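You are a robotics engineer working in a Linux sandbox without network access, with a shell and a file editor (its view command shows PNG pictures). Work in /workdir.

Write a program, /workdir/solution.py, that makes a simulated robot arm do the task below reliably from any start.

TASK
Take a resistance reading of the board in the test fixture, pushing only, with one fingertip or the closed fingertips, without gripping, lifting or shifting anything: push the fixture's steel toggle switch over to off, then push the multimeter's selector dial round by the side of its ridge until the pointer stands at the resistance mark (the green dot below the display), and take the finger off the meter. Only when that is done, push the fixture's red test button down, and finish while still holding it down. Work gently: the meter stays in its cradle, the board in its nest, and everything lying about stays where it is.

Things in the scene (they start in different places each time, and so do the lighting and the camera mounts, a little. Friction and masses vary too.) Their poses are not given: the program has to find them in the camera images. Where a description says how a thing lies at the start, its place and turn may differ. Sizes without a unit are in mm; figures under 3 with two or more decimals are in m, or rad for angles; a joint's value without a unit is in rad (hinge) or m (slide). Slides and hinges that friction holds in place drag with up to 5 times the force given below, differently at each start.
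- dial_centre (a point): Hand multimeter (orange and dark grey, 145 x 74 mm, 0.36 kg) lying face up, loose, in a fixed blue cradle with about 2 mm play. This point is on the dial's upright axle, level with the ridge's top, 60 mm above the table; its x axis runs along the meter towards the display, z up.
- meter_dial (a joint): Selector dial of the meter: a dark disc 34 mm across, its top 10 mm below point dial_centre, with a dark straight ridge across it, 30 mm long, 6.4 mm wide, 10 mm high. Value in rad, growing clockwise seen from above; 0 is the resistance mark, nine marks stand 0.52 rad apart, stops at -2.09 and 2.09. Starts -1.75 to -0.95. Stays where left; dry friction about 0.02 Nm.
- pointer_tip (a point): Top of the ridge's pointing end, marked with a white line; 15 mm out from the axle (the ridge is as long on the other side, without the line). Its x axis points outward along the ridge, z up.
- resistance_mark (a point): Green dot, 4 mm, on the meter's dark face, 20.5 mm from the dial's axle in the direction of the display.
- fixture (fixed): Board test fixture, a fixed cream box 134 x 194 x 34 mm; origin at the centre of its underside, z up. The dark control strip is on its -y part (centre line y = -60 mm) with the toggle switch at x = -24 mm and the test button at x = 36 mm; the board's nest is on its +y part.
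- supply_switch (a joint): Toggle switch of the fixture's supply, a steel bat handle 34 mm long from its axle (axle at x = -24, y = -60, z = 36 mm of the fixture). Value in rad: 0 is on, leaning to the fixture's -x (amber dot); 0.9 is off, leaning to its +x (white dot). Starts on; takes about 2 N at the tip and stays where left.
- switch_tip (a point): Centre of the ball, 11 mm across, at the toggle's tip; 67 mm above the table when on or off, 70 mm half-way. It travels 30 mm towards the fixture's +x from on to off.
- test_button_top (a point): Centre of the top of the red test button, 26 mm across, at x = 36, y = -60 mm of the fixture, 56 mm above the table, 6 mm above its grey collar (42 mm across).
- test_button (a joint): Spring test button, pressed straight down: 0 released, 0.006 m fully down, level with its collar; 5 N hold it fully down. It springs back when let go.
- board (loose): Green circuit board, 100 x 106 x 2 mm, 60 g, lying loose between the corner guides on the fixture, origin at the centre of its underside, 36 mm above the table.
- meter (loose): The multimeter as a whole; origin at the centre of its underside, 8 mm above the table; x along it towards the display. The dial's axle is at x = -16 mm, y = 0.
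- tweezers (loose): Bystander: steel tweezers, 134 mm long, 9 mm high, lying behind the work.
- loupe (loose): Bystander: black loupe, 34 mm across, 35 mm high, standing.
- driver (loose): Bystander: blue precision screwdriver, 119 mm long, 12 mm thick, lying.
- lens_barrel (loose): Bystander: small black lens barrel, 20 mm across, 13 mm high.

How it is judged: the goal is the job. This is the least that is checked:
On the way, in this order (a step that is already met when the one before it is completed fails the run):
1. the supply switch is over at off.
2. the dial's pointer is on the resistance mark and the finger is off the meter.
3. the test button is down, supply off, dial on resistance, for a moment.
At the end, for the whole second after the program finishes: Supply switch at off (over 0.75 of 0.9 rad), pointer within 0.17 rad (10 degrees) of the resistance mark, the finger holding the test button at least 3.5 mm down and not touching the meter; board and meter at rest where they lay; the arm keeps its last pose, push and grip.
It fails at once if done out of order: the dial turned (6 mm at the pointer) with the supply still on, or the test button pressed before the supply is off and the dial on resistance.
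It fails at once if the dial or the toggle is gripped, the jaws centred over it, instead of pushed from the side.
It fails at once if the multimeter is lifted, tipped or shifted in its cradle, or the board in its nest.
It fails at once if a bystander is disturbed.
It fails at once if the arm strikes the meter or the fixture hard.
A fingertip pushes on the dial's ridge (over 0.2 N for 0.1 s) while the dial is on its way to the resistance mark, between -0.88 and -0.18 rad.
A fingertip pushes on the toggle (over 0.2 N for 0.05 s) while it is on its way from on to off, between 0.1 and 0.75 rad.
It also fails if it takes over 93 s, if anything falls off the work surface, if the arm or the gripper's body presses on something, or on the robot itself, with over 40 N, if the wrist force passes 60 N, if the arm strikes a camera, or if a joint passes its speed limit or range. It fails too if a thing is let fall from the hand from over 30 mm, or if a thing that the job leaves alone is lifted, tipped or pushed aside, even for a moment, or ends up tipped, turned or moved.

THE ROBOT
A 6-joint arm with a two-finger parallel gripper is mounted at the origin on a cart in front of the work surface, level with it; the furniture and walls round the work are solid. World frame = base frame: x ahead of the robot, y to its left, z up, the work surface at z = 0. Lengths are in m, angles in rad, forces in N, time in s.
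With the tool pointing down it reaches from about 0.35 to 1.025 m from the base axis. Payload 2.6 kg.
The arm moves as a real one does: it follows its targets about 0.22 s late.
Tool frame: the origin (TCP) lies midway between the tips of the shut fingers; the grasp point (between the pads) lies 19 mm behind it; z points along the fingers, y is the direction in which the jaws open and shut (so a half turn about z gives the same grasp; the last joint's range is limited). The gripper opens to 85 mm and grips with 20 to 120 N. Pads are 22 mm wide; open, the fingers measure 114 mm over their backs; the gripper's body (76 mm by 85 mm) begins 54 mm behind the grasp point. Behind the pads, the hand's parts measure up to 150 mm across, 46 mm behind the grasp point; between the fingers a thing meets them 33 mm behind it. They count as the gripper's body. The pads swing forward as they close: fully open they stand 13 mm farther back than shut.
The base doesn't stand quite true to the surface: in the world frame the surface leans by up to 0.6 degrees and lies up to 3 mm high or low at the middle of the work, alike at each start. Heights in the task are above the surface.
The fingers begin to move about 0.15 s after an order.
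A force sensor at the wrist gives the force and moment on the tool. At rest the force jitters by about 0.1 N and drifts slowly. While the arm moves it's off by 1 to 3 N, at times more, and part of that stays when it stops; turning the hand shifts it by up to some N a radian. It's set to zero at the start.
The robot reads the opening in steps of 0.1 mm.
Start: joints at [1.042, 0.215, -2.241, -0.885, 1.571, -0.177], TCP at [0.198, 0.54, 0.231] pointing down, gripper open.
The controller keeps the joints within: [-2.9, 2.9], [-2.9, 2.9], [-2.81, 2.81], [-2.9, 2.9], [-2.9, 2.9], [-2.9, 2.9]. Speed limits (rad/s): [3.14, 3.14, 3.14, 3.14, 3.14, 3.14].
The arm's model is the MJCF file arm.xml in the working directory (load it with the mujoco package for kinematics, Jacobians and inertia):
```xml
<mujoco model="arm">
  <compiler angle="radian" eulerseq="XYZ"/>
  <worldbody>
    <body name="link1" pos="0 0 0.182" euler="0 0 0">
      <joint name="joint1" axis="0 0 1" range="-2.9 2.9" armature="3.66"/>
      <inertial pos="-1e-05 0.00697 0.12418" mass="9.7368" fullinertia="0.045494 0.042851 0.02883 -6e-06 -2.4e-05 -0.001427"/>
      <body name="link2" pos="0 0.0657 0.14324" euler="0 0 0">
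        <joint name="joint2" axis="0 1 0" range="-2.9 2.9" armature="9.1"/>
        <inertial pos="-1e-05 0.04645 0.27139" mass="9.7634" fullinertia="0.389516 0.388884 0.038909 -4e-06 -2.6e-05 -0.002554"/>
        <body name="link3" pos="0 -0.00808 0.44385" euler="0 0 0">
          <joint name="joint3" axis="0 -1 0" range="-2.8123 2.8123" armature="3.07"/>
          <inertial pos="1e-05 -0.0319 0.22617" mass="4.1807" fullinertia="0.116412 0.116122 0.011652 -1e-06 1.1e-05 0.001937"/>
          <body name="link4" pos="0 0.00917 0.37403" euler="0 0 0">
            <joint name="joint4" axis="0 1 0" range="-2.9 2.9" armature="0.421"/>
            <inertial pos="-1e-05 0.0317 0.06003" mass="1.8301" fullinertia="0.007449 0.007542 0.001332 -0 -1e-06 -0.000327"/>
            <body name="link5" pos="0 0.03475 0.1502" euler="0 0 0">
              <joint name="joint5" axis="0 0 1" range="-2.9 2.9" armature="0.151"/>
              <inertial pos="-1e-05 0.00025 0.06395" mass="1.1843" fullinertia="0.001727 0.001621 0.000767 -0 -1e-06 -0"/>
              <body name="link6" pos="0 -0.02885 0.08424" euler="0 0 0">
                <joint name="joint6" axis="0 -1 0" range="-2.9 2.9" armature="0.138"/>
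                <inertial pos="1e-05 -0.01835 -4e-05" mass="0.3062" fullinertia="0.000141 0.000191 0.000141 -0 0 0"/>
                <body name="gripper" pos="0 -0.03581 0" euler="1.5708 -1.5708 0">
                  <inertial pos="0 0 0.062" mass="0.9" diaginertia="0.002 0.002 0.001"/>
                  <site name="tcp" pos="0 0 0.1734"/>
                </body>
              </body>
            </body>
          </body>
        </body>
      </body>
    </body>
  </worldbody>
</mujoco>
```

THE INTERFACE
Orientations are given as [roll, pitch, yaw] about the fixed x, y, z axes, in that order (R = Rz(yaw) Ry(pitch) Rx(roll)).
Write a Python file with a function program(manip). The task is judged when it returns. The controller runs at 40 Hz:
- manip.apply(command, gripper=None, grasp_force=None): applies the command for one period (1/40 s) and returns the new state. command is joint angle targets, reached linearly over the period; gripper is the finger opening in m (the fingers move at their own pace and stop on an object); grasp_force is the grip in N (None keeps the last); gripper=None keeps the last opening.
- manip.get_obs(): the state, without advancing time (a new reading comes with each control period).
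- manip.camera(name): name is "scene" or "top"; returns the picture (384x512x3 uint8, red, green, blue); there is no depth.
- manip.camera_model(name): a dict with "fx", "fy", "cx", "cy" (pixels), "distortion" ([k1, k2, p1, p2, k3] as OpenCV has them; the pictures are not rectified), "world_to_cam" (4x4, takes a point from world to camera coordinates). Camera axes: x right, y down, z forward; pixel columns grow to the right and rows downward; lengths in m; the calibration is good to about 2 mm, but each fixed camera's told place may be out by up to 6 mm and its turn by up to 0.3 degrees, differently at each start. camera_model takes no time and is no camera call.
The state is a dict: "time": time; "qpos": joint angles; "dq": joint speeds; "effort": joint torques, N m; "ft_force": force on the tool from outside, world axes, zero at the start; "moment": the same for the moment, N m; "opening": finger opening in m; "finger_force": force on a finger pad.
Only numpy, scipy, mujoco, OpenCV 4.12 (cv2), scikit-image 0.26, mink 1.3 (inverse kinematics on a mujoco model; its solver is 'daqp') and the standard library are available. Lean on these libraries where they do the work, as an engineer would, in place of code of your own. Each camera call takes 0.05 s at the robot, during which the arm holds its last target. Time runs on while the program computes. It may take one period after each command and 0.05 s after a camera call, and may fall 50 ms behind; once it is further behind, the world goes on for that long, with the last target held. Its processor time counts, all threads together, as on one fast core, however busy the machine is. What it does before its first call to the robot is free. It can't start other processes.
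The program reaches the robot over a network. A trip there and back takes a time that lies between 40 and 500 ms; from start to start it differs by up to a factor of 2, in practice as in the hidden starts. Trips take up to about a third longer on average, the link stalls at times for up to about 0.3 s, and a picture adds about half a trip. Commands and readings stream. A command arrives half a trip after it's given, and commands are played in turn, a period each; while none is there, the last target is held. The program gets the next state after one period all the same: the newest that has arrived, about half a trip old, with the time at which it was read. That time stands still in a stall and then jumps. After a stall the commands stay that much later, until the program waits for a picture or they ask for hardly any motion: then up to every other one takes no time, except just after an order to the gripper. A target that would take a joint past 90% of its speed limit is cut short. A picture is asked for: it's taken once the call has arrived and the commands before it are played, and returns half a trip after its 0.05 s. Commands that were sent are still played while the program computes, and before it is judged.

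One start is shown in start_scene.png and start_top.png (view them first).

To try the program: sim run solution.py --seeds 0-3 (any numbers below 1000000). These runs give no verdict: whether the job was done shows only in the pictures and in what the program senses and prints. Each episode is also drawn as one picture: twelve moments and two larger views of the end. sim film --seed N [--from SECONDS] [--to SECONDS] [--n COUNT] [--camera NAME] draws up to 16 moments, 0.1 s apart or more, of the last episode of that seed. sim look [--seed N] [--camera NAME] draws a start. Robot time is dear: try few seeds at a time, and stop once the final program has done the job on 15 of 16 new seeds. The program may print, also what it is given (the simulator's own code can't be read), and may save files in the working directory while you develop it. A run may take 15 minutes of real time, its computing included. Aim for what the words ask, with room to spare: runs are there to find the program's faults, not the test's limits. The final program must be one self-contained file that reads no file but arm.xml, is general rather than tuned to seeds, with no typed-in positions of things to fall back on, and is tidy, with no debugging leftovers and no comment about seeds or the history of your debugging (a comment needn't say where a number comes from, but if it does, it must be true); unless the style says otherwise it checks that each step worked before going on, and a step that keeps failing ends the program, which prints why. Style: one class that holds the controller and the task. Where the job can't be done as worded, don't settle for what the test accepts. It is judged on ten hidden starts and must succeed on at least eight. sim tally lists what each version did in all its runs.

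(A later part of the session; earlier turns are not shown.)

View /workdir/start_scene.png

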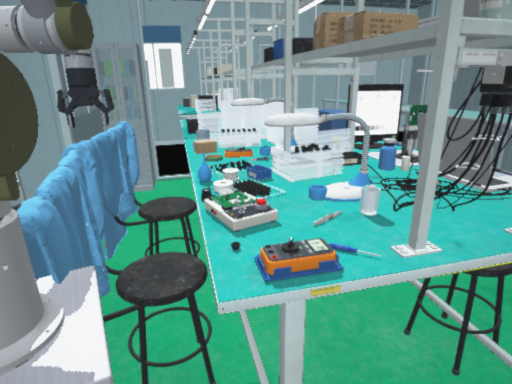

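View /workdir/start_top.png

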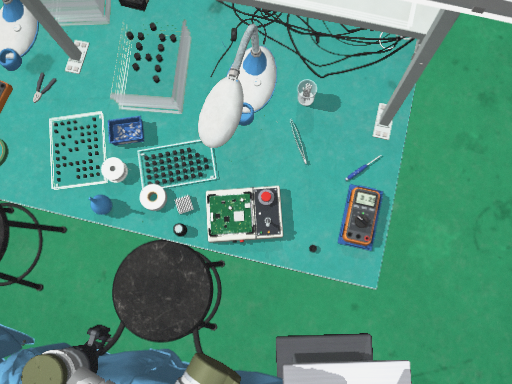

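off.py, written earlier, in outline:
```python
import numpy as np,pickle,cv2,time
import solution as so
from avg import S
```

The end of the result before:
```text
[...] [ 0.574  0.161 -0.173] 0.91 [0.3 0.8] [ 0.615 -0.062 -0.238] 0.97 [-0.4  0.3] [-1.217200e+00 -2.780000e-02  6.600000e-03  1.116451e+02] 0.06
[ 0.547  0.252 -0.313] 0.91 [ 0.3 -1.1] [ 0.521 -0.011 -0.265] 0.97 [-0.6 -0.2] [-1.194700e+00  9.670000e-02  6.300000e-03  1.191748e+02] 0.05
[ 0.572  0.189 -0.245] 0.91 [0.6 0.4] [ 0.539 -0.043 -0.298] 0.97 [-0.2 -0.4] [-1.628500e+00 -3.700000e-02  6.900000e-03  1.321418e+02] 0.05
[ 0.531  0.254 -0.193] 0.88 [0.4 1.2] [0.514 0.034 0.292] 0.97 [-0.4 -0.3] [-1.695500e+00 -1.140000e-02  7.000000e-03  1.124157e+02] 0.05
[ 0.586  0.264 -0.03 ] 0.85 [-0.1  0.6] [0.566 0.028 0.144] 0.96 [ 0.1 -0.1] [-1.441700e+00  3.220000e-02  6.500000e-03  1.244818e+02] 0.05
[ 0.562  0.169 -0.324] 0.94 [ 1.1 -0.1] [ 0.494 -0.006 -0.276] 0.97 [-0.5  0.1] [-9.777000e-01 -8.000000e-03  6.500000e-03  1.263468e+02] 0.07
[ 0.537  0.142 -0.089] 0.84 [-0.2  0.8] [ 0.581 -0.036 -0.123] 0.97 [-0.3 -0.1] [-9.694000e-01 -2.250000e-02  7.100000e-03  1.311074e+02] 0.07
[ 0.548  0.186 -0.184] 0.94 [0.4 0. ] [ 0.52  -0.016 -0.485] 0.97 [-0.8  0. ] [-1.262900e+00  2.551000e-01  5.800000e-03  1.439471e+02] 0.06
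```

```bash
cd /workdir; sim run dev.py --seeds 0; cat > show.py <<'E'
import sys,pickle,numpy as np,glob
np.set_printoptions(suppress=True,linewidth=200)
d=pickle.load(open(sorted(glob.glob('data/r_*'))[int(sys.argv[1])],'rb'));last=None;k=0
for t,c,y,p,f,n,dq in d['log']:
    key=n.replace('hold<','')
    k=k+1 if key==last else 0
    if any(w in n for w in sys.argv[3:]) and (k==0 or ('follow' in n or n.startswith('hold<push') or n.startswith('hold<hold_b')) and k%int(sys.argv[2])==0): print('%.2f'%t,(p*1e3).round(1),((c-p)*1e3).round(1),'%.2f'%y,f.round(1),n[:50])
    last=key
E
python show.py -1 8 push_ measure feel hold_b lower
```

```text
seed 0: ran (67.65 s)
  peaks (forces smoothed over 0.04 s; joint_speed as a share of its limit): {'wrist_N': 13.86, 'joint_speed': 0.41}
  printed:
    cal [-0.0004 -0.0002  0.0046  0.     -0.0057 -0.0029] [ 0.01  0.21 -0.04 -0.09 -0.08 -0.2   0.11  0.07]
    tog [1.550000e-02 5.000000e-04 1.127722e+02 9.208710e+01]
    supply switch is off
    push_dial [ 0.5189 -0.0158 -0.4028] [-1.357  0.   ] surf -2.83
    pointer is -0.163 rad from the resistance mark (np.float64(-0.14702784946215497), np.float64(-0.05183700015137194), np.float64(0.008178716098080676), np.float32(153.69508)) [ 1.03317052 -2.67320665  1.02261687] 43.3583
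    push_dial [ 0.5199 -0.0185 -0.4018] [-0.163  0.   ] surf -2.83
    pointer is +0.008 rad from the resistance mark (np.float64(0.011794163553643815), np.float64(-0.013195003367045599), np.float64(0.00503077112048613), np.float32(147.54298)) [ 0.00232567  0.01669763 -0.16296597] 56.175
    holding the test button 6.1 mm down with 9.2 N
seed 0 drawn, picture: /workdir/pics/film_5_0.png
1 run
9.34 [522.9 167.3 110. ] [-0.3  0.2  0. ] 0.00 [ 1.9 -2.1  0.1] move<travel<push_toggle<push_toggle<switch_off
9.64 [522.6 168.2 110. ] [-12.2   1.8  -0.2] 0.01 [ 2.8 -2.4  0.4] move<lower_beside<push_toggle<push_toggle<switch_o
10.12 [512.5 170.2 102.4] [ -2.1  -0.2 -22.4] 0.01 [ 2.7 -2.1 -0.4] hold<settle<tare<lower_beside<push_toggle
10.87 [510.6 170.   80.3] [-0.2 -0.  -0.3] 0.01 [ 1.9 -1.7  0.3] hold<tare<lower_beside<push_toggle<push_toggle
11.01 [510.5 170.   80.1] [-0.1  0.  -0.5] 0.01 [ 0.   0.  -0.2] follow<glide<lower_beside<push_toggle<push_toggle
11.21 [510.5 170.   80. ] [-0.1 -0.  -3.4] 0.01 [-0.1  0.1 -0.2] follow<glide<lower_beside<push_toggle<push_toggle
11.41 [510.4 169.9  77.9] [ 0.   0.  -4.3] 0.01 [ 0.1 -0.4 -0.4] follow<glide<lower_beside<push_toggle<push_toggle
11.62 [510.2 169.9  74.8] [ 0.2  0.  -4.1] 0.01 [-0.2 -0.1 -0.1] follow<glide<lower_beside<push_toggle<push_toggle
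11.82 [510.  169.9  71.7] [ 0.4  0.1 -4.1] 0.01 [ 0.2 -0.3 -0.4] follow<glide<lower_beside<push_toggle<push_toggle
12.02 [509.8 169.9  68.7] [ 0.6  0.1 -4. ] 0.01 [ 0.1 -0.5 -0.6] follow<glide<lower_beside<push_toggle<push_toggle
12.21 [509.5 169.8  65.7] [ 0.9  0.1 -3.7] 0.01 [-0.2 -0.2  0. ] hold<settle<tare<push_toggle<push_toggle
12.74 [510.2 169.9  62. ] [0.3 0.1 0. ] 0.01 [ 0.2 -0.1 -0. ] hold<tare<push_toggle<push_toggle<switch_off
12.88 [510.3 169.9  62. ] [ 0.4  0.  -0. ] 0.01 [0.1 0.  0.2] follow<glide<push_toggle<push_toggle<switch_off
13.09 [510.5 170.   62. ] [ 2.2  0.  -0. ] 0.01 [-0.1  0.1 -0. ] follow<glide<push_toggle<push_toggle<switch_off
13.29 [512.7 170.3  62.8] [ 2.  -0.2 -0.8] 0.01 [-0.4 -0.4 -0.2] follow<glide<push_toggle<push_toggle<switch_off
13.48 [514.3 170.5  62.7] [ 2.3 -0.4 -0.7] 0.01 [-0.8  0.2 -0.1] follow<glide<push_toggle<push_toggle<switch_off
13.68 [515.8 170.7  62.3] [ 2.9 -0.6 -0.3] 0.01 [-0.1 -0.2 -0. ] follow<glide<push_toggle<push_toggle<switch_off
13.89 [517.6 170.9  62.1] [ 3.1 -0.8 -0.1] 0.01 [-0.2  0.2 -0.1] follow<glide<push_toggle<push_toggle<switch_off
14.08 [518.7 171.1  61.8] [ 4.  -0.9  0.2] 0.01 [-6.2 -1.   5.3] follow<glide<push_toggle<push_toggle<switch_off
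14.29 [521.4 171.3  62.7] [ 3.3 -1.1 -0.7] 0.01 [-5.9 -1.3  6.8] follow<glide<push_toggle<push_toggle<switch_off
14.48 [523.1 171.3  62.2] [ 3.6 -1.2 -0.2] 0.01 [-4.8 -0.6  4.8] follow<glide<push_toggle<push_toggle<switch_off
14.68 [525.4 171.2  62. ] [ 3.3 -1.  -0. ] 0.01 [-4.2  1.   3.4] follow<glide<push_toggle<push_toggle<switch_off
14.89 [527.7 170.7  61.9] [ 3.1 -0.5  0.1] 0.01 [-3.4  1.1  3.1] follow<glide<push_toggle<push_toggle<switch_off
15.09 [529.8 170.4  62. ] [ 2.9 -0.2  0. ] 0.01 [-3.5  1.2  3. ] follow<glide<push_toggle<push_toggle<switch_off
15.28 [531.8 170.3  62. ] [ 3. -0.  0.] 0.01 [-2.8  0.6  2.6] follow<glide<push_toggle<push_toggle<switch_off
15.48 [533.8 170.2  62. ] [3.  0.1 0. ] 0.01 [-3.3  0.3  2.7] follow<glide<push_toggle<push_toggle<switch_off
15.69 [535.9 170.3  62. ] [2.9 0.1 0. ] 0.01 [-2.3  0.   2.1] follow<glide<push_toggle<push_toggle<switch_off
15.89 [537.8 170.3  62. ] [2.9 0.1 0. ] 0.01 [-2.6  0.   2.2] follow<glide<push_toggle<push_toggle<switch_off
16.08 [539.7 170.3  62. ] [2.4 0.1 0. ] 0.01 [-2.2 -0.3  2. ] follow<glide<push_toggle<push_toggle<switch_off
16.29 [541.5 170.4  61.9] [1.2 0.  0.1] 0.01 [-2.4 -0.3  1.6] follow<glide<push_toggle<push_toggle<switch_off
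16.49 [542.2 170.4  61.8] [0.9 0.  0.2] 0.01 [-2.2 -0.3  1. ] follow<glide<push_toggle<push_toggle<switch_off
16.69 [542.7 170.4  61.8] [1.  0.  0.2] 0.01 [-2.6  0.1  0.4] follow<glide<push_toggle<push_toggle<switch_off
16.89 [543.1 170.4  61.8] [1.  0.  0.2] 0.01 [-2.1 -0.4 -0.1] follow<glide<push_toggle<push_toggle<switch_off
17.08 [543.6 170.4  61.8] [1.1 0.  0.2] 0.01 [-2.3 -0.3 -0.2] follow<glide<push_toggle<push_toggle<switch_off
17.29 [544.1 170.4  61.8] [1.1 0.  0.2] 0.01 [-2.6 -0.7 -1.2] follow<glide<push_toggle<push_toggle<switch_off
17.48 [544.5 170.4  61.7] [1.2 0.  0.3] 0.01 [-2.9 -0.7 -2.3] follow<glide<push_toggle<push_toggle<switch_off
17.69 [545.  170.4  61.7] [1.2 0.  0.3] 0.01 [-3.3 -0.5 -3.1] follow<glide<push_toggle<push_toggle<switch_off
17.88 [545.5 170.4  61.7] [1.2 0.  0.3] 0.01 [-3.6 -0.2 -3.7] follow<glide<push_toggle<push_toggle<switch_off
18.09 [546.2 170.4  61.9] [1.  0.  0.1] 0.01 [-3.4 -0.  -3.1] follow<glide<push_toggle<push_toggle<switch_off
18.29 [547.  170.4  62.1] [ 0.7  0.  -0.1] 0.01 [-3.1 -0.2 -3. ] follow<glide<push_toggle<push_toggle<switch_off
18.49 [547.4 170.4  62.2] [ 0.8  0.  -0.2] 0.01 [-3.3 -0.2 -2.9] follow<glide<push_toggle<push_toggle<switch_off
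18.69 [548.  170.4  62.1] [ 0.7  0.  -0.1] 0.01 [-3.3 -0.1 -1.9] follow<glide<push_toggle<push_toggle<switch_off
18.89 [548.2 170.5  61.9] [1.  0.  0.1] 0.01 [-4.9 -0.3 -0.3] follow<glide<push_toggle<push_toggle<switch_off
18.97 [548.2 170.5  61.9] [0.9 0.  0.1] 0.01 [-6.2 -0.4  0.2] move<push_toggle<push_toggle<switch_off<run
19.27 [548.4 170.5  61.8] [-7.1 -0.1  0.5] 0.01 [-8.5 -0.8  2.3] move<rise<push_toggle<push_toggle<switch_off
21.90 [503.7  -8.9 110. ] [ 0.  -0.1  0. ] 0.01 [-0.   0.3 -0.2] move<travel<measure_surface<select_resistance<run
22.83 [500.3   1.  110.1] [-3.  13.  -0.3] -0.82 [ 0.2 -0.9 -0.2] move<lower_beside<measure_surface<select_resistanc
23.35 [500.1  11.4 110.1] [ -2.8   2.6 -36.6] -0.82 [-0.1 -1.7  1.3] hold<settle<tare<lower_beside<measure_surface
24.38 [497.5  13.9  73.7] [-0.2  0.1 -0.2] -0.82 [-0.5 -2.4 -0.1] hold<tare<lower_beside<measure_surface<select_resi
24.53 [497.5  13.9  73.6] [-0.2  0.1 -0.5] -0.82 [-0.1  0.   0.1] follow<glide<lower_beside<measure_surface<select_r
24.73 [497.1  13.9  73.4] [ 0.2  0.  -3.2] -0.82 [-0.8  0.4  0.2] follow<glide<lower_beside<measure_surface<select_r
24.93 [497.   14.1  71.2] [ 0.4 -0.1 -4. ] -0.82 [-0.3  0.6 -0. ] follow<glide<lower_beside<measure_surface<select_r
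25.13 [496.6  14.2  68.1] [ 0.7 -0.2 -4. ] -0.82 [-0.1  0.4 -0.1] follow<glide<lower_beside<measure_surface<select_r
25.33 [496.3  14.2  65. ] [ 1.  -0.3 -3.9] -0.82 [-0.5  0.5 -0. ] follow<glide<lower_beside<measure_surface<select_r
25.53 [495.9  14.3  61.9] [ 1.4 -0.3 -3.8] -0.82 [-0.5  0.2  0.4] follow<glide<lower_beside<measure_surface<select_r
25.73 [496.7  14.2  59.2] [ 0.6 -0.2 -3.7] -0.82 [-0.4  0.4  0.8] hold<settle<tare<feel_down<measure_surface
26.28 [497.3  14.1  55.6] [-0.  -0.1 -0.1] -0.82 [-0.3  0.3  0.3] hold<tare<feel_down<measure_surface<select_resista
26.43 [497.3  14.1  55.6] [-0.  -0.1 -0.1] -0.82 [-0.  0. -0.] follow<glide<feel_down<measure_surface<select_resi
26.63 [497.3  14.1  55.5] [-0.  -0.1 -0.4] -0.82 [-0.   0.  -0.2] follow<glide<feel_down<measure_surface<select_resi
26.83 [497.3  14.1  55.3] [-0.  -0.1 -0.4] -0.82 [-0.1 -0.1  0.2] follow<glide<feel_down<measure_surface<select_resi
26.92 [497.3  14.1  55.2] [-0.  -0.1 -0.6] -0.82 [-0.1 -0.2 -0.1] hold<follow<glide<feel_down<measure_surface
27.15 [497.3  14.1  54.8] [ 0.  -0.1 -0.3] -0.82 [ 0.1 -0.1 -0.1] follow<glide<feel_down<measure_surface<select_resi
27.35 [497.3  14.1  54.7] [-0.  -0.1 -0.4] -0.82 [ 0.2 -0.2 -0.4] follow<glide<feel_down<measure_surface<select_resi
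27.56 [497.3  14.1  54.4] [-0.  -0.1 -0.4] -0.82 [ 0.1 -0.1 -0.2] follow<glide<feel_down<measure_surface<select_resi
27.76 [497.3  14.1  54.1] [-0.  -0.1 -0.4] -0.82 [-0.1  0.3 -0.2] follow<glide<feel_down<measure_surface<select_resi
27.96 [497.3  14.1  53.8] [-0.  -0.1 -0.4] -0.82 [-0.3  0.  -0.3] follow<glide<feel_down<measure_surface<select_resi
28.15 [497.3  14.1  53.5] [-0.  -0.1 -0.4] -0.82 [ 0.   0.1 -0.4] follow<glide<feel_down<measure_surface<select_resi
28.36 [497.3  14.1  53.2] [-0.  -0.1 -0.4] -0.82 [0.  0.3 0.1] follow<glide<feel_down<measure_surface<select_resi
28.42 [497.3  14.1  53.1] [-0.  -0.1 -0.6] -0.82 [-0.3  0.4  0.2] hold<follow<glide<feel_down<measure_surface
28.70 [497.3  14.1  52.7] [ 0.  -0.1 -0.2] -0.82 [ 0.2  0.1 -0.2] follow<glide<feel_down<measure_surface<select_resi
28.91 [497.3  14.1  52.6] [-0.  -0.1 -0.4] -0.82 [ 0.1  0.4 -0. ] follow<glide<feel_down<measure_surface<select_resi
29.11 [497.3  14.1  52.4] [-0.  -0.1 -0.5] -0.82 [-0.  -0.1  0. ] follow<glide<feel_down<measure_surface<select_resi
29.29 [497.3  14.1  52.1] [-0.  -0.1 -0.5] -0.82 [ 0.2 -0.2 -0.3] follow<glide<feel_down<measure_surface<select_resi
29.51 [497.3  14.1  51.7] [-0.  -0.1 -0.4] -0.82 [-0.2  0.2 -0.3] follow<glide<feel_down<measure_surface<select_resi
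29.71 [497.3  14.1  51.4] [-0.  -0.1 -0.4] -0.82 [ 0.2  0.2 -0.3] follow<glide<feel_down<measure_surface<select_resi
29.91 [497.3  14.1  51.1] [-0.  -0.1 -0.4] -0.82 [ 0.1  0.4 -0.5] follow<glide<feel_down<measure_surface<select_resi
30.10 [497.3  14.1  50.8] [-0.  -0.1 -0.4] -0.82 [0.1 0.1 0. ] follow<glide<feel_down<measure_surface<select_resi
30.15 [497.3  14.1  50.8] [-0.  -0.1 -0.6] -0.82 [-0.1  0.   0. ] hold<follow<glide<feel_down<measure_surface
30.36 [497.3  14.1  50.5] [-0.  -0.1 -0.3] -0.82 [ 0.   0.1 -0.2] follow<glide<feel_down<measure_surface<select_resi
30.55 [497.3  14.1  50.3] [-0.  -0.1 -0.5] -0.82 [ 0.2 -0.2 -0.2] follow<glide<feel_down<measure_surface<select_resi
30.76 [497.3  14.1  50. ] [-0.  -0.1 -0.4] -0.82 [0.1 0.3 0.2] follow<glide<feel_down<measure_surface<select_resi
30.96 [497.3  14.1  49.7] [-0.  -0.1 -0.4] -0.82 [-0.  -0.1  0.4] follow<glide<feel_down<measure_surface<select_resi
31.16 [497.3  14.1  49.4] [-0.  -0.1 -0.4] -0.82 [0.1 0.3 0.1] follow<glide<feel_down<measure_surface<select_resi
31.36 [497.3  14.1  49.1] [-0.  -0.1 -0.4] -0.82 [0.3 0.1 0.2] follow<glide<feel_down<measure_surface<select_resi
31.56 [497.3  14.1  48.8] [-0.  -0.1 -0.4] -0.82 [0.1 0.1 0.2] follow<glide<feel_down<measure_surface<select_resi
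31.76 [497.3  14.1  48.5] [-0.  -0.1 -0.4] -0.82 [-0.1  0.3  0.1] follow<glide<feel_down<measure_surface<select_resi
31.82 [497.3  14.1  48.4] [-0.  -0.1 -0.6] -0.82 [0.3 0.1 0.3] hold<follow<glide<feel_down<measure_surface
32.03 [497.3  14.1  48.1] [-0.  -0.1 -0.3] -0.82 [0.3 0.2 0.1] follow<glide<feel_down<measure_surface<select_resi
32.23 [497.3  14.1  48. ] [-0.  -0.1 -0.4] -0.82 [0.2 0.3 0. ] follow<glide<feel_down<measure_surface<select_resi
32.42 [497.3  14.1  47.7] [-0.  -0.1 -0.4] -0.82 [0.3 0.3 0.1] follow<glide<feel_down<measure_surface<select_resi
32.63 [497.3  14.1  47.3] [-0.  -0.1 -0.4] -0.82 [ 0.2 -0.2 -0.1] follow<glide<feel_down<measure_surface<select_resi
32.81 [497.4  14.   47.1] [-0.  -0.1  1. ] -0.82 [-0.4  0.3  0.9] measure_surface<select_resistance<run<program<main
32.83 [497.4  14.   47.1] [-0.  -0.1  1.1] -0.82 [-0.6  0.1  1.2] move<push_dial<push_dial<select_resistance<run
33.13 [497.4  14.   47.1] [ 0.4 -0.6  5. ] -0.82 [-0.4  0.5  1.1] hold<settle<tare<push_dial<push_dial
33.78 [498.2  13.8  52.3] [-0.5 -0.3 -0.1] -0.82 [-0.1  0.3 -0.7] hold<tare<push_dial<push_dial<select_resistance
33.92 [498.2  13.7  52.3] [-0.4 -0.4 -0.2] -0.82 [-0.   0.3  0.3] follow<glide<push_dial<push_dial<select_resistance
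34.13 [498.2  13.3  52.3] [ 0.3 -0.7 -0.1] -0.82 [-0.1 -0.1  0.1] follow<glide<push_dial<push_dial<select_resistance
34.33 [497.9  12.8  52.1] [ 1.3 -0.9  0.1] -0.82 [ 0.2  0.  -0.1] follow<glide<push_dial<push_dial<select_resistance
34.53 [497.5  12.3  51.7] [ 2.3 -1.2  0.4] -0.82 [-0.1 -0.2  0.5] follow<glide<push_dial<push_dial<select_resistance
34.73 [498.9  11.5  51.9] [ 1.8 -1.   0.2] -0.82 [ 0.1 -0.2  0.5] follow<push_dial<push_dial<select_resistance<run
34.93 [500.   10.8  52.1] [ 1.8 -0.  -0.1] -0.88 [0.3 0.  0. ] follow<push_dial<push_dial<select_resistance<run
35.12 [501.2  10.5  52. ] [ 1.9  0.3 -0.2] -0.94 [ 0.2 -0.3 -0. ] follow<push_dial<push_dial<select_resistance<run
35.33 [502.4  10.4  51.9] [ 1.9  0.5 -0.2] -1.00 [-1.   0.2  0.9] follow<push_dial<push_dial<select_resistance<run
35.53 [503.7  10.2  51.9] [ 1.8  0.7 -0.3] -1.06 [-1.2 -0.2  1.1] follow<push_dial<push_dial<select_resistance<run
35.73 [504.6  10.2  51.7] [ 2.1  0.5 -0.2] -1.12 [-2.8  1.6  2.4] follow<push_dial<push_dial<select_resistance<run
35.93 [505.8  10.   51.6] [ 2.1  0.5 -0.2] -1.18 [-3.9  1.6  3. ] follow<push_dial<push_dial<select_resistance<run
36.13 [507.1   9.8  51.6] [ 2.   0.4 -0.3] -1.24 [-4.   1.6  3.2] follow<push_dial<push_dial<select_resistance<run
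36.33 [508.5   9.6  51.6] [ 1.8  0.3 -0.5] -1.30 [-4.1  1.6  3.1] follow<push_dial<push_dial<select_resistance<run
36.53 [509.9   9.3  51.6] [ 1.6  0.2 -0.6] -1.36 [-3.2  1.4  2.8] follow<push_dial<push_dial<select_resistance<run
36.73 [511.2   9.1  51.6] [ 1.4 -0.  -0.8] -1.42 [-3.8  1.1  1.6] follow<push_dial<push_dial<select_resistance<run
36.93 [512.4   9.1  51.5] [ 1.3 -0.6 -0.8] -1.48 [-3.7  1.9  0.9] follow<push_dial<push_dial<select_resistance<run
37.13 [513.5   8.9  51.5] [ 1.2 -1.  -1. ] -1.54 [-3.9  0.8  1.1] follow<push_dial<push_dial<select_resistance<run
37.33 [514.7   8.7  51.5] [ 1.  -1.5 -1.1] -1.60 [-3.8  1.1  0.8] follow<push_dial<push_dial<select_resistance<run
37.53 [515.8   8.6  51.2] [ 0.9 -2.1 -0.9] -1.66 [-3.4  1.2  1.6] follow<push_dial<push_dial<select_resistance<run
37.73 [516.8   8.4  50.8] [ 0.9 -2.7 -0.6] -1.72 [-3.   1.7  3.1] follow<push_dial<push_dial<select_resistance<run
37.93 [517.6   7.2  50.5] [ 0.9 -2.3 -0.5] -1.78 [-3.1  3.   3.5] follow<push_dial<push_dial<select_resistance<run
38.13 [518.8   6.   50.5] [ 0.6 -2.1 -0.6] -1.84 [-2.   3.7  4.1] follow<push_dial<push_dial<select_resistance<run
38.33 [519.9   4.9  50.5] [ 0.3 -1.9 -0.7] -1.90 [-0.3  4.1  4.4] follow<push_dial<push_dial<select_resistance<run
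38.52 [520.8   4.   50.5] [ 0.1 -1.9 -0.9] -1.96 [-0.2  4.1  4.5] follow<push_dial<push_dial<select_resistance<run
38.73 [521.8   2.9  50.5] [-0.2 -1.9 -1. ] -2.02 [0.1 4.2 4.5] follow<push_dial<push_dial<select_resistance<run
38.93 [522.7   1.8  50.5] [-0.5 -1.9 -1.1] -2.08 [0.3 4.1 4.3] follow<push_dial<push_dial<select_resistance<run
39.12 [523.4   0.8  50.5] [-0.7 -1.9 -1.2] -2.14 [0.2 4.  4.7] follow<push_dial<push_dial<select_resistance<run
39.26 [523.9  -0.   50.5] [-1.  -1.7 -1.3] -2.17 [0.7 3.4 4.7] hold<push_dial<push_dial<select_resistance<run
39.46 [524.6  -1.2  50.4] [-1.6 -0.5 -1.3] -2.17 [0.7 3.4 5.4] hold<push_dial<push_dial<select_resistance<run
39.65 [524.8  -1.7  50.4] [-1.8  0.1 -1.3] -2.17 [0.6 2.8 5.1] hold<push_dial<push_dial<select_resistance<run
39.84 [524.8  -2.   50.4] [-1.9  0.2 -1.2] -2.17 [1.2 2.7 5.4] follow<glide<push_dial<push_dial<select_resistance
40.05 [524.8  -2.1  50.4] [-2.3 -0.3 -1.2] -2.17 [1.1 2.4 5.3] hold<push_dial<push_dial<select_resistance<run
40.26 [524.8  -2.4  50.4] [-2.3  0.1 -1.2] -2.17 [1.4 2.6 5.6] hold<push_dial<push_dial<select_resistance<run
40.46 [524.8  -2.8  50.4] [-2.3  0.4 -1.2] -2.17 [1.3 2.4 5.2] hold<push_dial<push_dial<select_resistance<run
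40.56 [524.7  -2.8  50.3] [-2.2  0.5 -1.2] -2.17 [1.7 2.1 4.9] move<push_dial<push_dial<select_resistance<run
41.01 [524.8  -2.8  49.7] [ 1.1  5.4 -0.3] -2.17 [-0.2  1.6  4.1] move<rise<push_dial<push_dial<select_resistance
43.54 [ 474.2 -129.3  110. ] [-0.  -0.1  0. ] -2.17 [-3.  -0.6  0.2] move<travel<push_dial<push_dial<select_resistance
47.23 [522.2  -2.6 113.6] [ 1.9  4.8 -3.9] 1.13 [-0.7  3.3 -0.2] move<lower_beside<push_dial<push_dial<select_resis
47.77 [524.    2.1  98.4] [  0.2   0.1 -28.3] 1.13 [-1.3  3.7  0.9] hold<settle<tare<lower_beside<push_dial
48.60 [524.4   2.3  70.5] [-0.2 -0.1 -0.3] 1.13 [-1.2  3.7  0.3] hold<tare<lower_beside<push_dial<push_dial
48.73 [524.3   2.3  70.3] [-0.2 -0.1 -0.6] 1.13 [-0.1  0.2  0.1] follow<glide<lower_beside<push_dial<push_dial
48.94 [524.4   2.3  70.2] [-0.2 -0.1 -3.5] 1.13 [ 0.1  0.2 -0. ] follow<glide<lower_beside<push_dial<push_dial
49.14 [524.1   2.3  68.1] [ 0.  -0.1 -4.3] 1.13 [-0.8  0.5  0.1] follow<glide<lower_beside<push_dial<push_dial
49.35 [523.8   2.4  64.9] [ 0.4 -0.2 -4.1] 1.13 [-0.2  0.5 -0.1] follow<glide<lower_beside<push_dial<push_dial
49.55 [524.2   2.3  62.1] [-0.  -0.1 -4.3] 1.13 [-0.1  0.1 -0.3] follow<glide<lower_beside<push_dial<push_dial
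49.74 [524.2   2.3  59.2] [-0.  -0.1 -4.4] 1.13 [-0.  0.  0.] follow<glide<lower_beside<push_dial<push_dial
49.95 [524.2   2.3  56.1] [-0.  -0.1 -3.9] 1.13 [-0.3  0.3  0.2] hold<settle<tare<push_dial<push_dial
50.48 [524.2   2.3  52.3] [-0.  -0.1 -0.1] 1.13 [-0.1  0.1 -0.3] hold<tare<push_dial<push_dial<select_resistance
50.62 [524.2   2.3  52.2] [-0.1 -0.2 -0.1] 1.13 [0.  0.2 0.2] follow<glide<push_dial<push_dial<select_resistance
50.73 [524.2   2.3  52.2] [-0.5 -1.1 -0.1] 1.13 [-0.2 -0.   0.1] follow<glide<push_dial<push_dial<select_resistance
50.73 [524.2   2.3  52.2] [-0.5 -1.1 -0.1] 1.13 [-0.2 -0.   0.1] hold<follow<glide<push_dial<push_dial
50.90 [524.2   2.3  52.3] [-0.6 -1.2 -0.1] 1.13 [-0.  -0.2 -0.1] follow<glide<push_dial<push_dial<select_resistance
51.10 [524.4   2.3  52.4] [-1.2 -2.1 -0.2] 1.13 [-0.1 -0.1 -0.3] follow<glide<push_dial<push_dial<select_resistance
51.30 [524.6   1.8  52.6] [-1.8 -2.5 -0.4] 1.13 [-0.   0.2  0.2] follow<glide<push_dial<push_dial<select_resistance
51.47 [524.8   0.4  52.8] [-2.3 -1.9 -0.7] 1.13 [0.1 0.2 0.1] follow<push_dial<push_dial<select_resistance<run
51.67 [523.7  -0.8  52.5] [-0.8 -1.4 -1.2] 1.09 [-0.   0.1 -0.3] follow<push_dial<push_dial<select_resistance<run
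51.88 [523.   -1.7  52. ] [ 0.3 -1.3 -1.4] 1.05 [-0.2  0.1 -0. ] follow<push_dial<push_dial<select_resistance<run
52.08 [523.1  -2.   51.4] [ 0.5 -1.7 -1.6] 1.00 [1.4 1.4 1.5] follow<push_dial<push_dial<select_resistance<run
52.27 [523.3  -2.2  50.8] [ 0.7 -2.1 -1.7] 0.97 [3.5 2.5 3.6] hold<push_dial<push_dial<select_resistance<run
52.48 [523.3  -2.9  50.1] [ 0.7 -1.5 -0.9] 0.97 [5.9 2.8 5.7] hold<push_dial<push_dial<select_resistance<run
52.67 [523.   -3.3  49.4] [ 1.  -1.  -0.2] 0.97 [5.9 2.3 4.4] hold<push_dial<push_dial<select_resistance<run
52.88 [522.6  -3.5  49. ] [ 1.3 -0.9  0.2] 0.97 [4.6 2.4 4.1] follow<glide<push_dial<push_dial<select_resistance
52.89 [522.6  -3.5  49. ] [ 1.3 -0.9  0.2] 0.97 [4.6 2.2 4.4] hold<push_dial<push_dial<select_resistance<run
53.09 [522.9  -3.6  48.8] [ 1.  -0.7  0.4] 0.97 [1.5 2.6 2.8] hold<push_dial<push_dial<select_resistance<run
53.30 [523.2  -3.8  48.7] [ 0.7 -0.6  0.5] 0.97 [0.3 2.5 1.7] hold<push_dial<push_dial<select_resistance<run
53.40 [523.4  -3.8  48.7] [ 0.6 -0.5  0.5] 0.97 [0.1 2.4 0.5] move<push_dial<push_dial<select_resistance<run
53.84 [525.9  -5.2  49.6] [ 1.5  5.8 -0.2] 0.97 [ 0.3 -0.2  0.1] move<rise<push_dial<push_dial<select_resistance
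56.37 [ 475.2 -132.   110. ] [ 0. -0.  0.] 0.97 [ 0.6 -0.6  0. ] move<travel<hold_button<run<program
58.34 [599.7 149.1 112.7] [ 8.  19.1 -2.9] 0.01 [ 2.4 -1.1  0.9] move<hold_button<run<program<main
59.09 [607.2 168.   73.1] [  0.6   0.3 -13.9] 0.01 [ 1.5 -1.6 -0.4] hold<settle<tare<feel_down<hold_button
59.76 [607.9 168.3  59.5] [-0.2 -0.1 -0.3] 0.01 [ 2.1 -2.1 -0.1] hold<tare<feel_down<hold_button<run
59.92 [607.9 168.3  59.3] [-0.1 -0.1 -0.2] 0.01 [ 0.1 -0.   0. ] follow<glide<feel_down<hold_button<run
60.12 [607.8 168.3  59.2] [-0.1 -0.1 -0.7] 0.01 [-0.  -0.2 -0.2] follow<glide<feel_down<hold_button<run
60.32 [607.8 168.3  58.7] [-0.  -0.1 -0.9] 0.01 [-0.1  0.2  0.1] follow<glide<feel_down<hold_button<run
60.52 [607.7 168.3  58.1] [ 0.1 -0.  -0.8] 0.01 [-0.  -0.1 -0.3] follow<glide<feel_down<hold_button<run
60.72 [607.6 168.3  57.5] [ 0.1 -0.  -0.8] 0.01 [-0.2 -0.1  0.1] follow<glide<feel_down<hold_button<run
60.91 [607.5 168.3  56.9] [ 0.2 -0.  -0.8] 0.01 [ 0.1 -0.4  0.2] follow<glide<feel_down<hold_button<run
61.12 [607.9 168.3  56.4] [-0.1 -0.1 -0.9] 0.01 [ 0.2 -0.4  0.1] follow<glide<feel_down<hold_button<run
61.32 [607.8 168.3  55.8] [-0.1 -0.  -0.9] 0.01 [ 0.2 -0.2  0.3] follow<glide<feel_down<hold_button<run
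61.52 [607.7 168.3  55.2] [-0.  -0.  -0.9] 0.01 [-0.2  0.   0.3] follow<glide<feel_down<hold_button<run
61.71 [607.7 168.3  54.5] [ 0.1 -0.  -0.9] 0.01 [-0.3 -0.2 -0.2] follow<glide<feel_down<hold_button<run
61.92 [607.6 168.3  53.9] [ 0.2 -0.  -0.8] 0.01 [-0.1  0.1 -0.1] follow<glide<feel_down<hold_button<run
62.02 [607.7 168.3  53.7] [ 0.1 -0.  -1. ] 0.01 [-1.2  0.   1.2] follow<glide<hold_button<run<program
62.24 [607.8 168.3  53.2] [-0.1 -0.1 -1.3] 0.01 [-1.6  0.   1.7] follow<glide<hold_button<run<program
62.43 [607.8 168.3  52.5] [-0.1 -0.1 -1.4] 0.01 [-2.  -0.4  2.3] follow<glide<hold_button<run<program
62.64 [607.8 168.3  51.7] [-0.1 -0.1 -1.4] 0.01 [-1.8 -0.4  2.8] follow<glide<hold_button<run<program
62.84 [607.8 168.3  50.9] [-0.1 -0.1 -1.2] 0.01 [-1.9 -0.3  2.9] follow<glide<hold_button<run<program
63.04 [607.8 168.3  50.1] [-0.1 -0.1 -0.7] 0.01 [-2.3 -0.4  3.9] follow<glide<hold_button<run<program
63.23 [607.8 168.3  49.7] [-0.1 -0.1 -0.4] 0.01 [-2.  -0.4  4. ] follow<glide<hold_button<run<program
63.44 [607.8 168.3  49.4] [-0.1 -0.1 -0.4] 0.01 [-1.7 -0.3  4.3] follow<glide<hold_button<run<program
63.64 [607.8 168.3  49.2] [-0.1 -0.1 -0.4] 0.01 [-2.1 -0.5  4.1] follow<glide<hold_button<run<program
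63.84 [607.8 168.3  49. ] [-0.1 -0.1 -0.4] 0.01 [-1.9 -0.4  4.1] follow<glide<hold_button<run<program
64.04 [607.8 168.3  48.8] [-0.  -0.1 -0.4] 0.01 [-1.7 -0.5  4.5] follow<glide<hold_button<run<program
64.24 [607.8 168.3  48.6] [-0.  -0.1 -0.3] 0.01 [-2.  -0.4  4.7] follow<glide<hold_button<run<program
64.44 [607.8 168.3  48.4] [-0.  -0.1 -0.3] 0.01 [-1.9 -0.6  5.1] follow<glide<hold_button<run<program
64.63 [607.8 168.3  48.2] [-0.  -0.1 -0.4] 0.01 [-1.7 -0.5  4.9] follow<glide<hold_button<run<program
64.84 [607.8 168.3  48. ] [-0.  -0.1 -0.3] 0.01 [-1.8 -0.3  4.9] follow<glide<hold_button<run<program
65.04 [607.8 168.3  47.8] [-0.  -0.1 -0.3] 0.01 [-1.6 -0.6  5.2] follow<glide<hold_button<run<program
65.24 [607.8 168.3  47.6] [-0.  -0.1 -0.4] 0.01 [-2.5 -0.8  5.9] follow<glide<hold_button<run<program
65.29 [607.8 168.3  47.6] [-0.1 -0.1 -0.4] 0.01 [-2.7 -0.7  6.5] hold<hold_button<run<program<main
65.49 [607.8 168.3  47.6] [-0.1 -0.1 -0.4] 0.01 [-4.4 -0.8  8.4] hold<hold_button<run<program<main
65.57 [607.8 168.3  47.6] [-0.1 -0.1 -0.4] 0.01 [-4.6 -0.9  9. ] hold<hold_button<run<program<main
65.89 [607.8 168.3  47.6] [-0.1 -0.1 -0.4] 0.01 [-4.7 -0.9  9.3] hold<hold_button<run<program<main
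66.09 [607.8 168.3  47.6] [-0.1 -0.1 -0.4] 0.01 [-4.6 -1.1  9.2] hold<hold_button<run<program<main
```

View /workdir/pics/film_5_0.png

```bash
cd /workdir; sim tally; cat > dials.py <<'E'
import sys,glob
from off import *
rows=[]
for f in sorted(glob.glob('data/r_*'))[int(sys.argv[1]):]:
    d=pickle.load(open(f,'rb'));t=mk(d['cam']);t.surface_z=d['sz'];r=[]
    me=t.find_meter(d['pics'][0][1].astype('f4'))
    for _,im,_ in [d['pics'][0]]+d['pics'][6:]:
        im=im.astype('f4');m,s=t.align_meter(im,me);v=t.read_dial(im,m)
        V=np.clip(t.plan_view(im,t.shifted(m,-.016,0),.06,(.026,.026),.0002)[0]*1.3,0,255).astype('u1')
        cv2.line(V,(130,130),(int(130+125*np.cos(v)),int(130-125*np.sin(v))),(255,0,0));cv2.putText(V,'%s %.2f s%.2f'%(f[-7:-4],v,s),(2,15),0,.5,(255,255,0));r.append(V)
    rows+=r
while len(rows)%6: rows.append(rows[0]*0)
cv2.imwrite('m.png',np.vstack([np.hstack(rows[i:i+6]) for i in range(0,len(rows),6)])[...,::-1])
E
python dials.py 0
```

View /workdir/m.png

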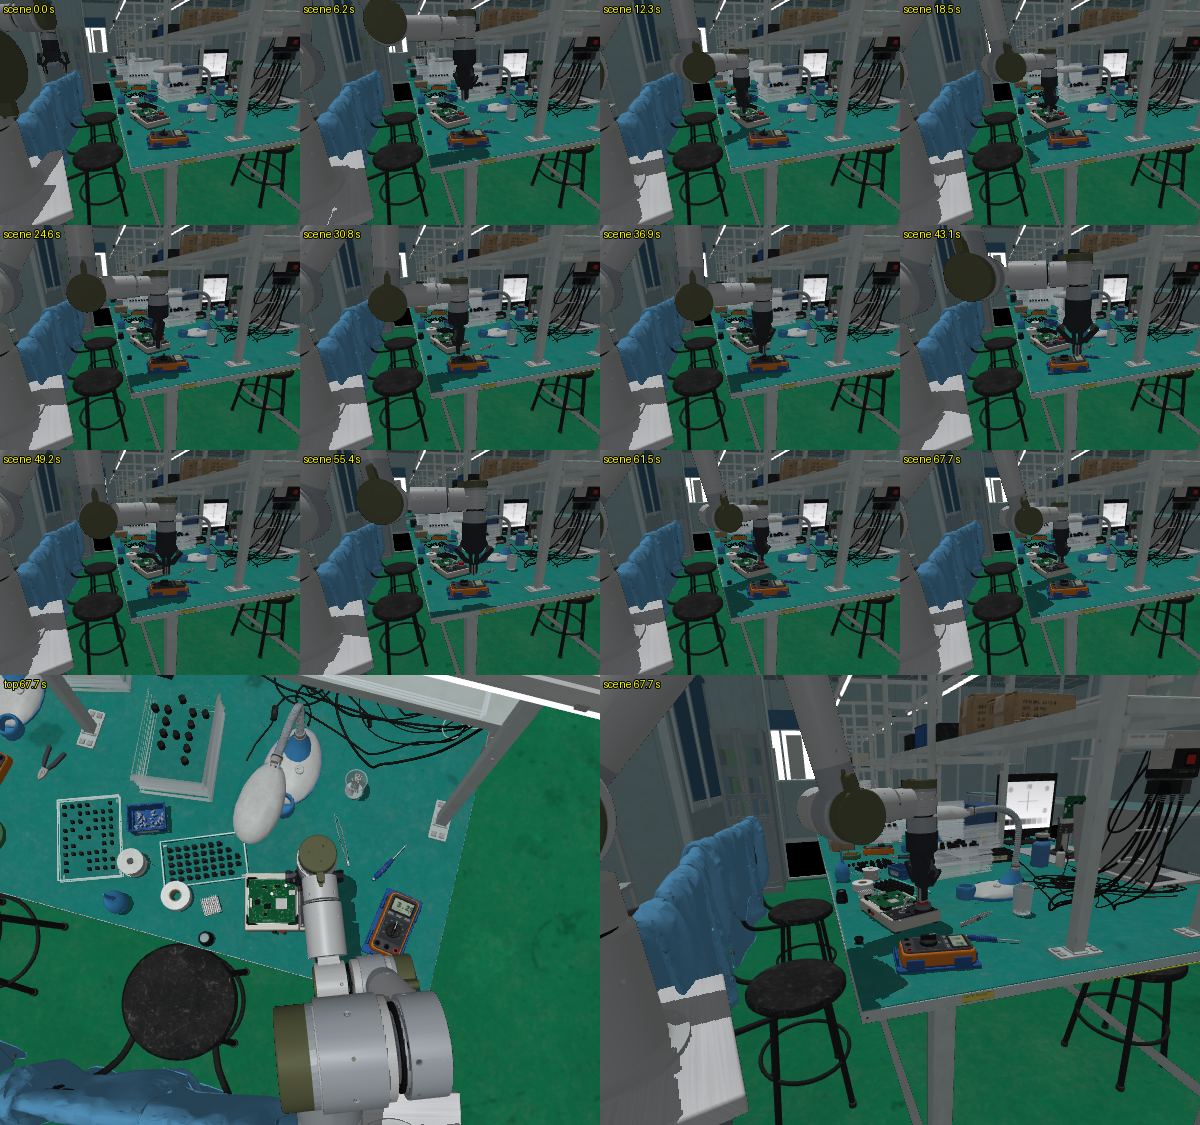

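```text
version 1, grab.py: 2 runs, on seeds 0-1; peak wrist force 0 N, highest fall 0 mm, largest shift of a thing to be left alone 0 mm
version 2, ex1.py: 1 runs, on seeds 0; peak wrist force 27 N, highest fall 0 mm, largest shift of a thing to be left alone 0 mm
version 3, ex2.py: 1 runs, on seeds 0; peak wrist force 2 N, highest fall 0 mm, largest shift of a thing to be left alone 0 mm
version 4, dev.py: 1 runs, on seeds 0; peak wrist force 14 N, highest fall 0 mm, largest shift of a thing to be left alone 3 mm
The program as it stands hasn't run.
```

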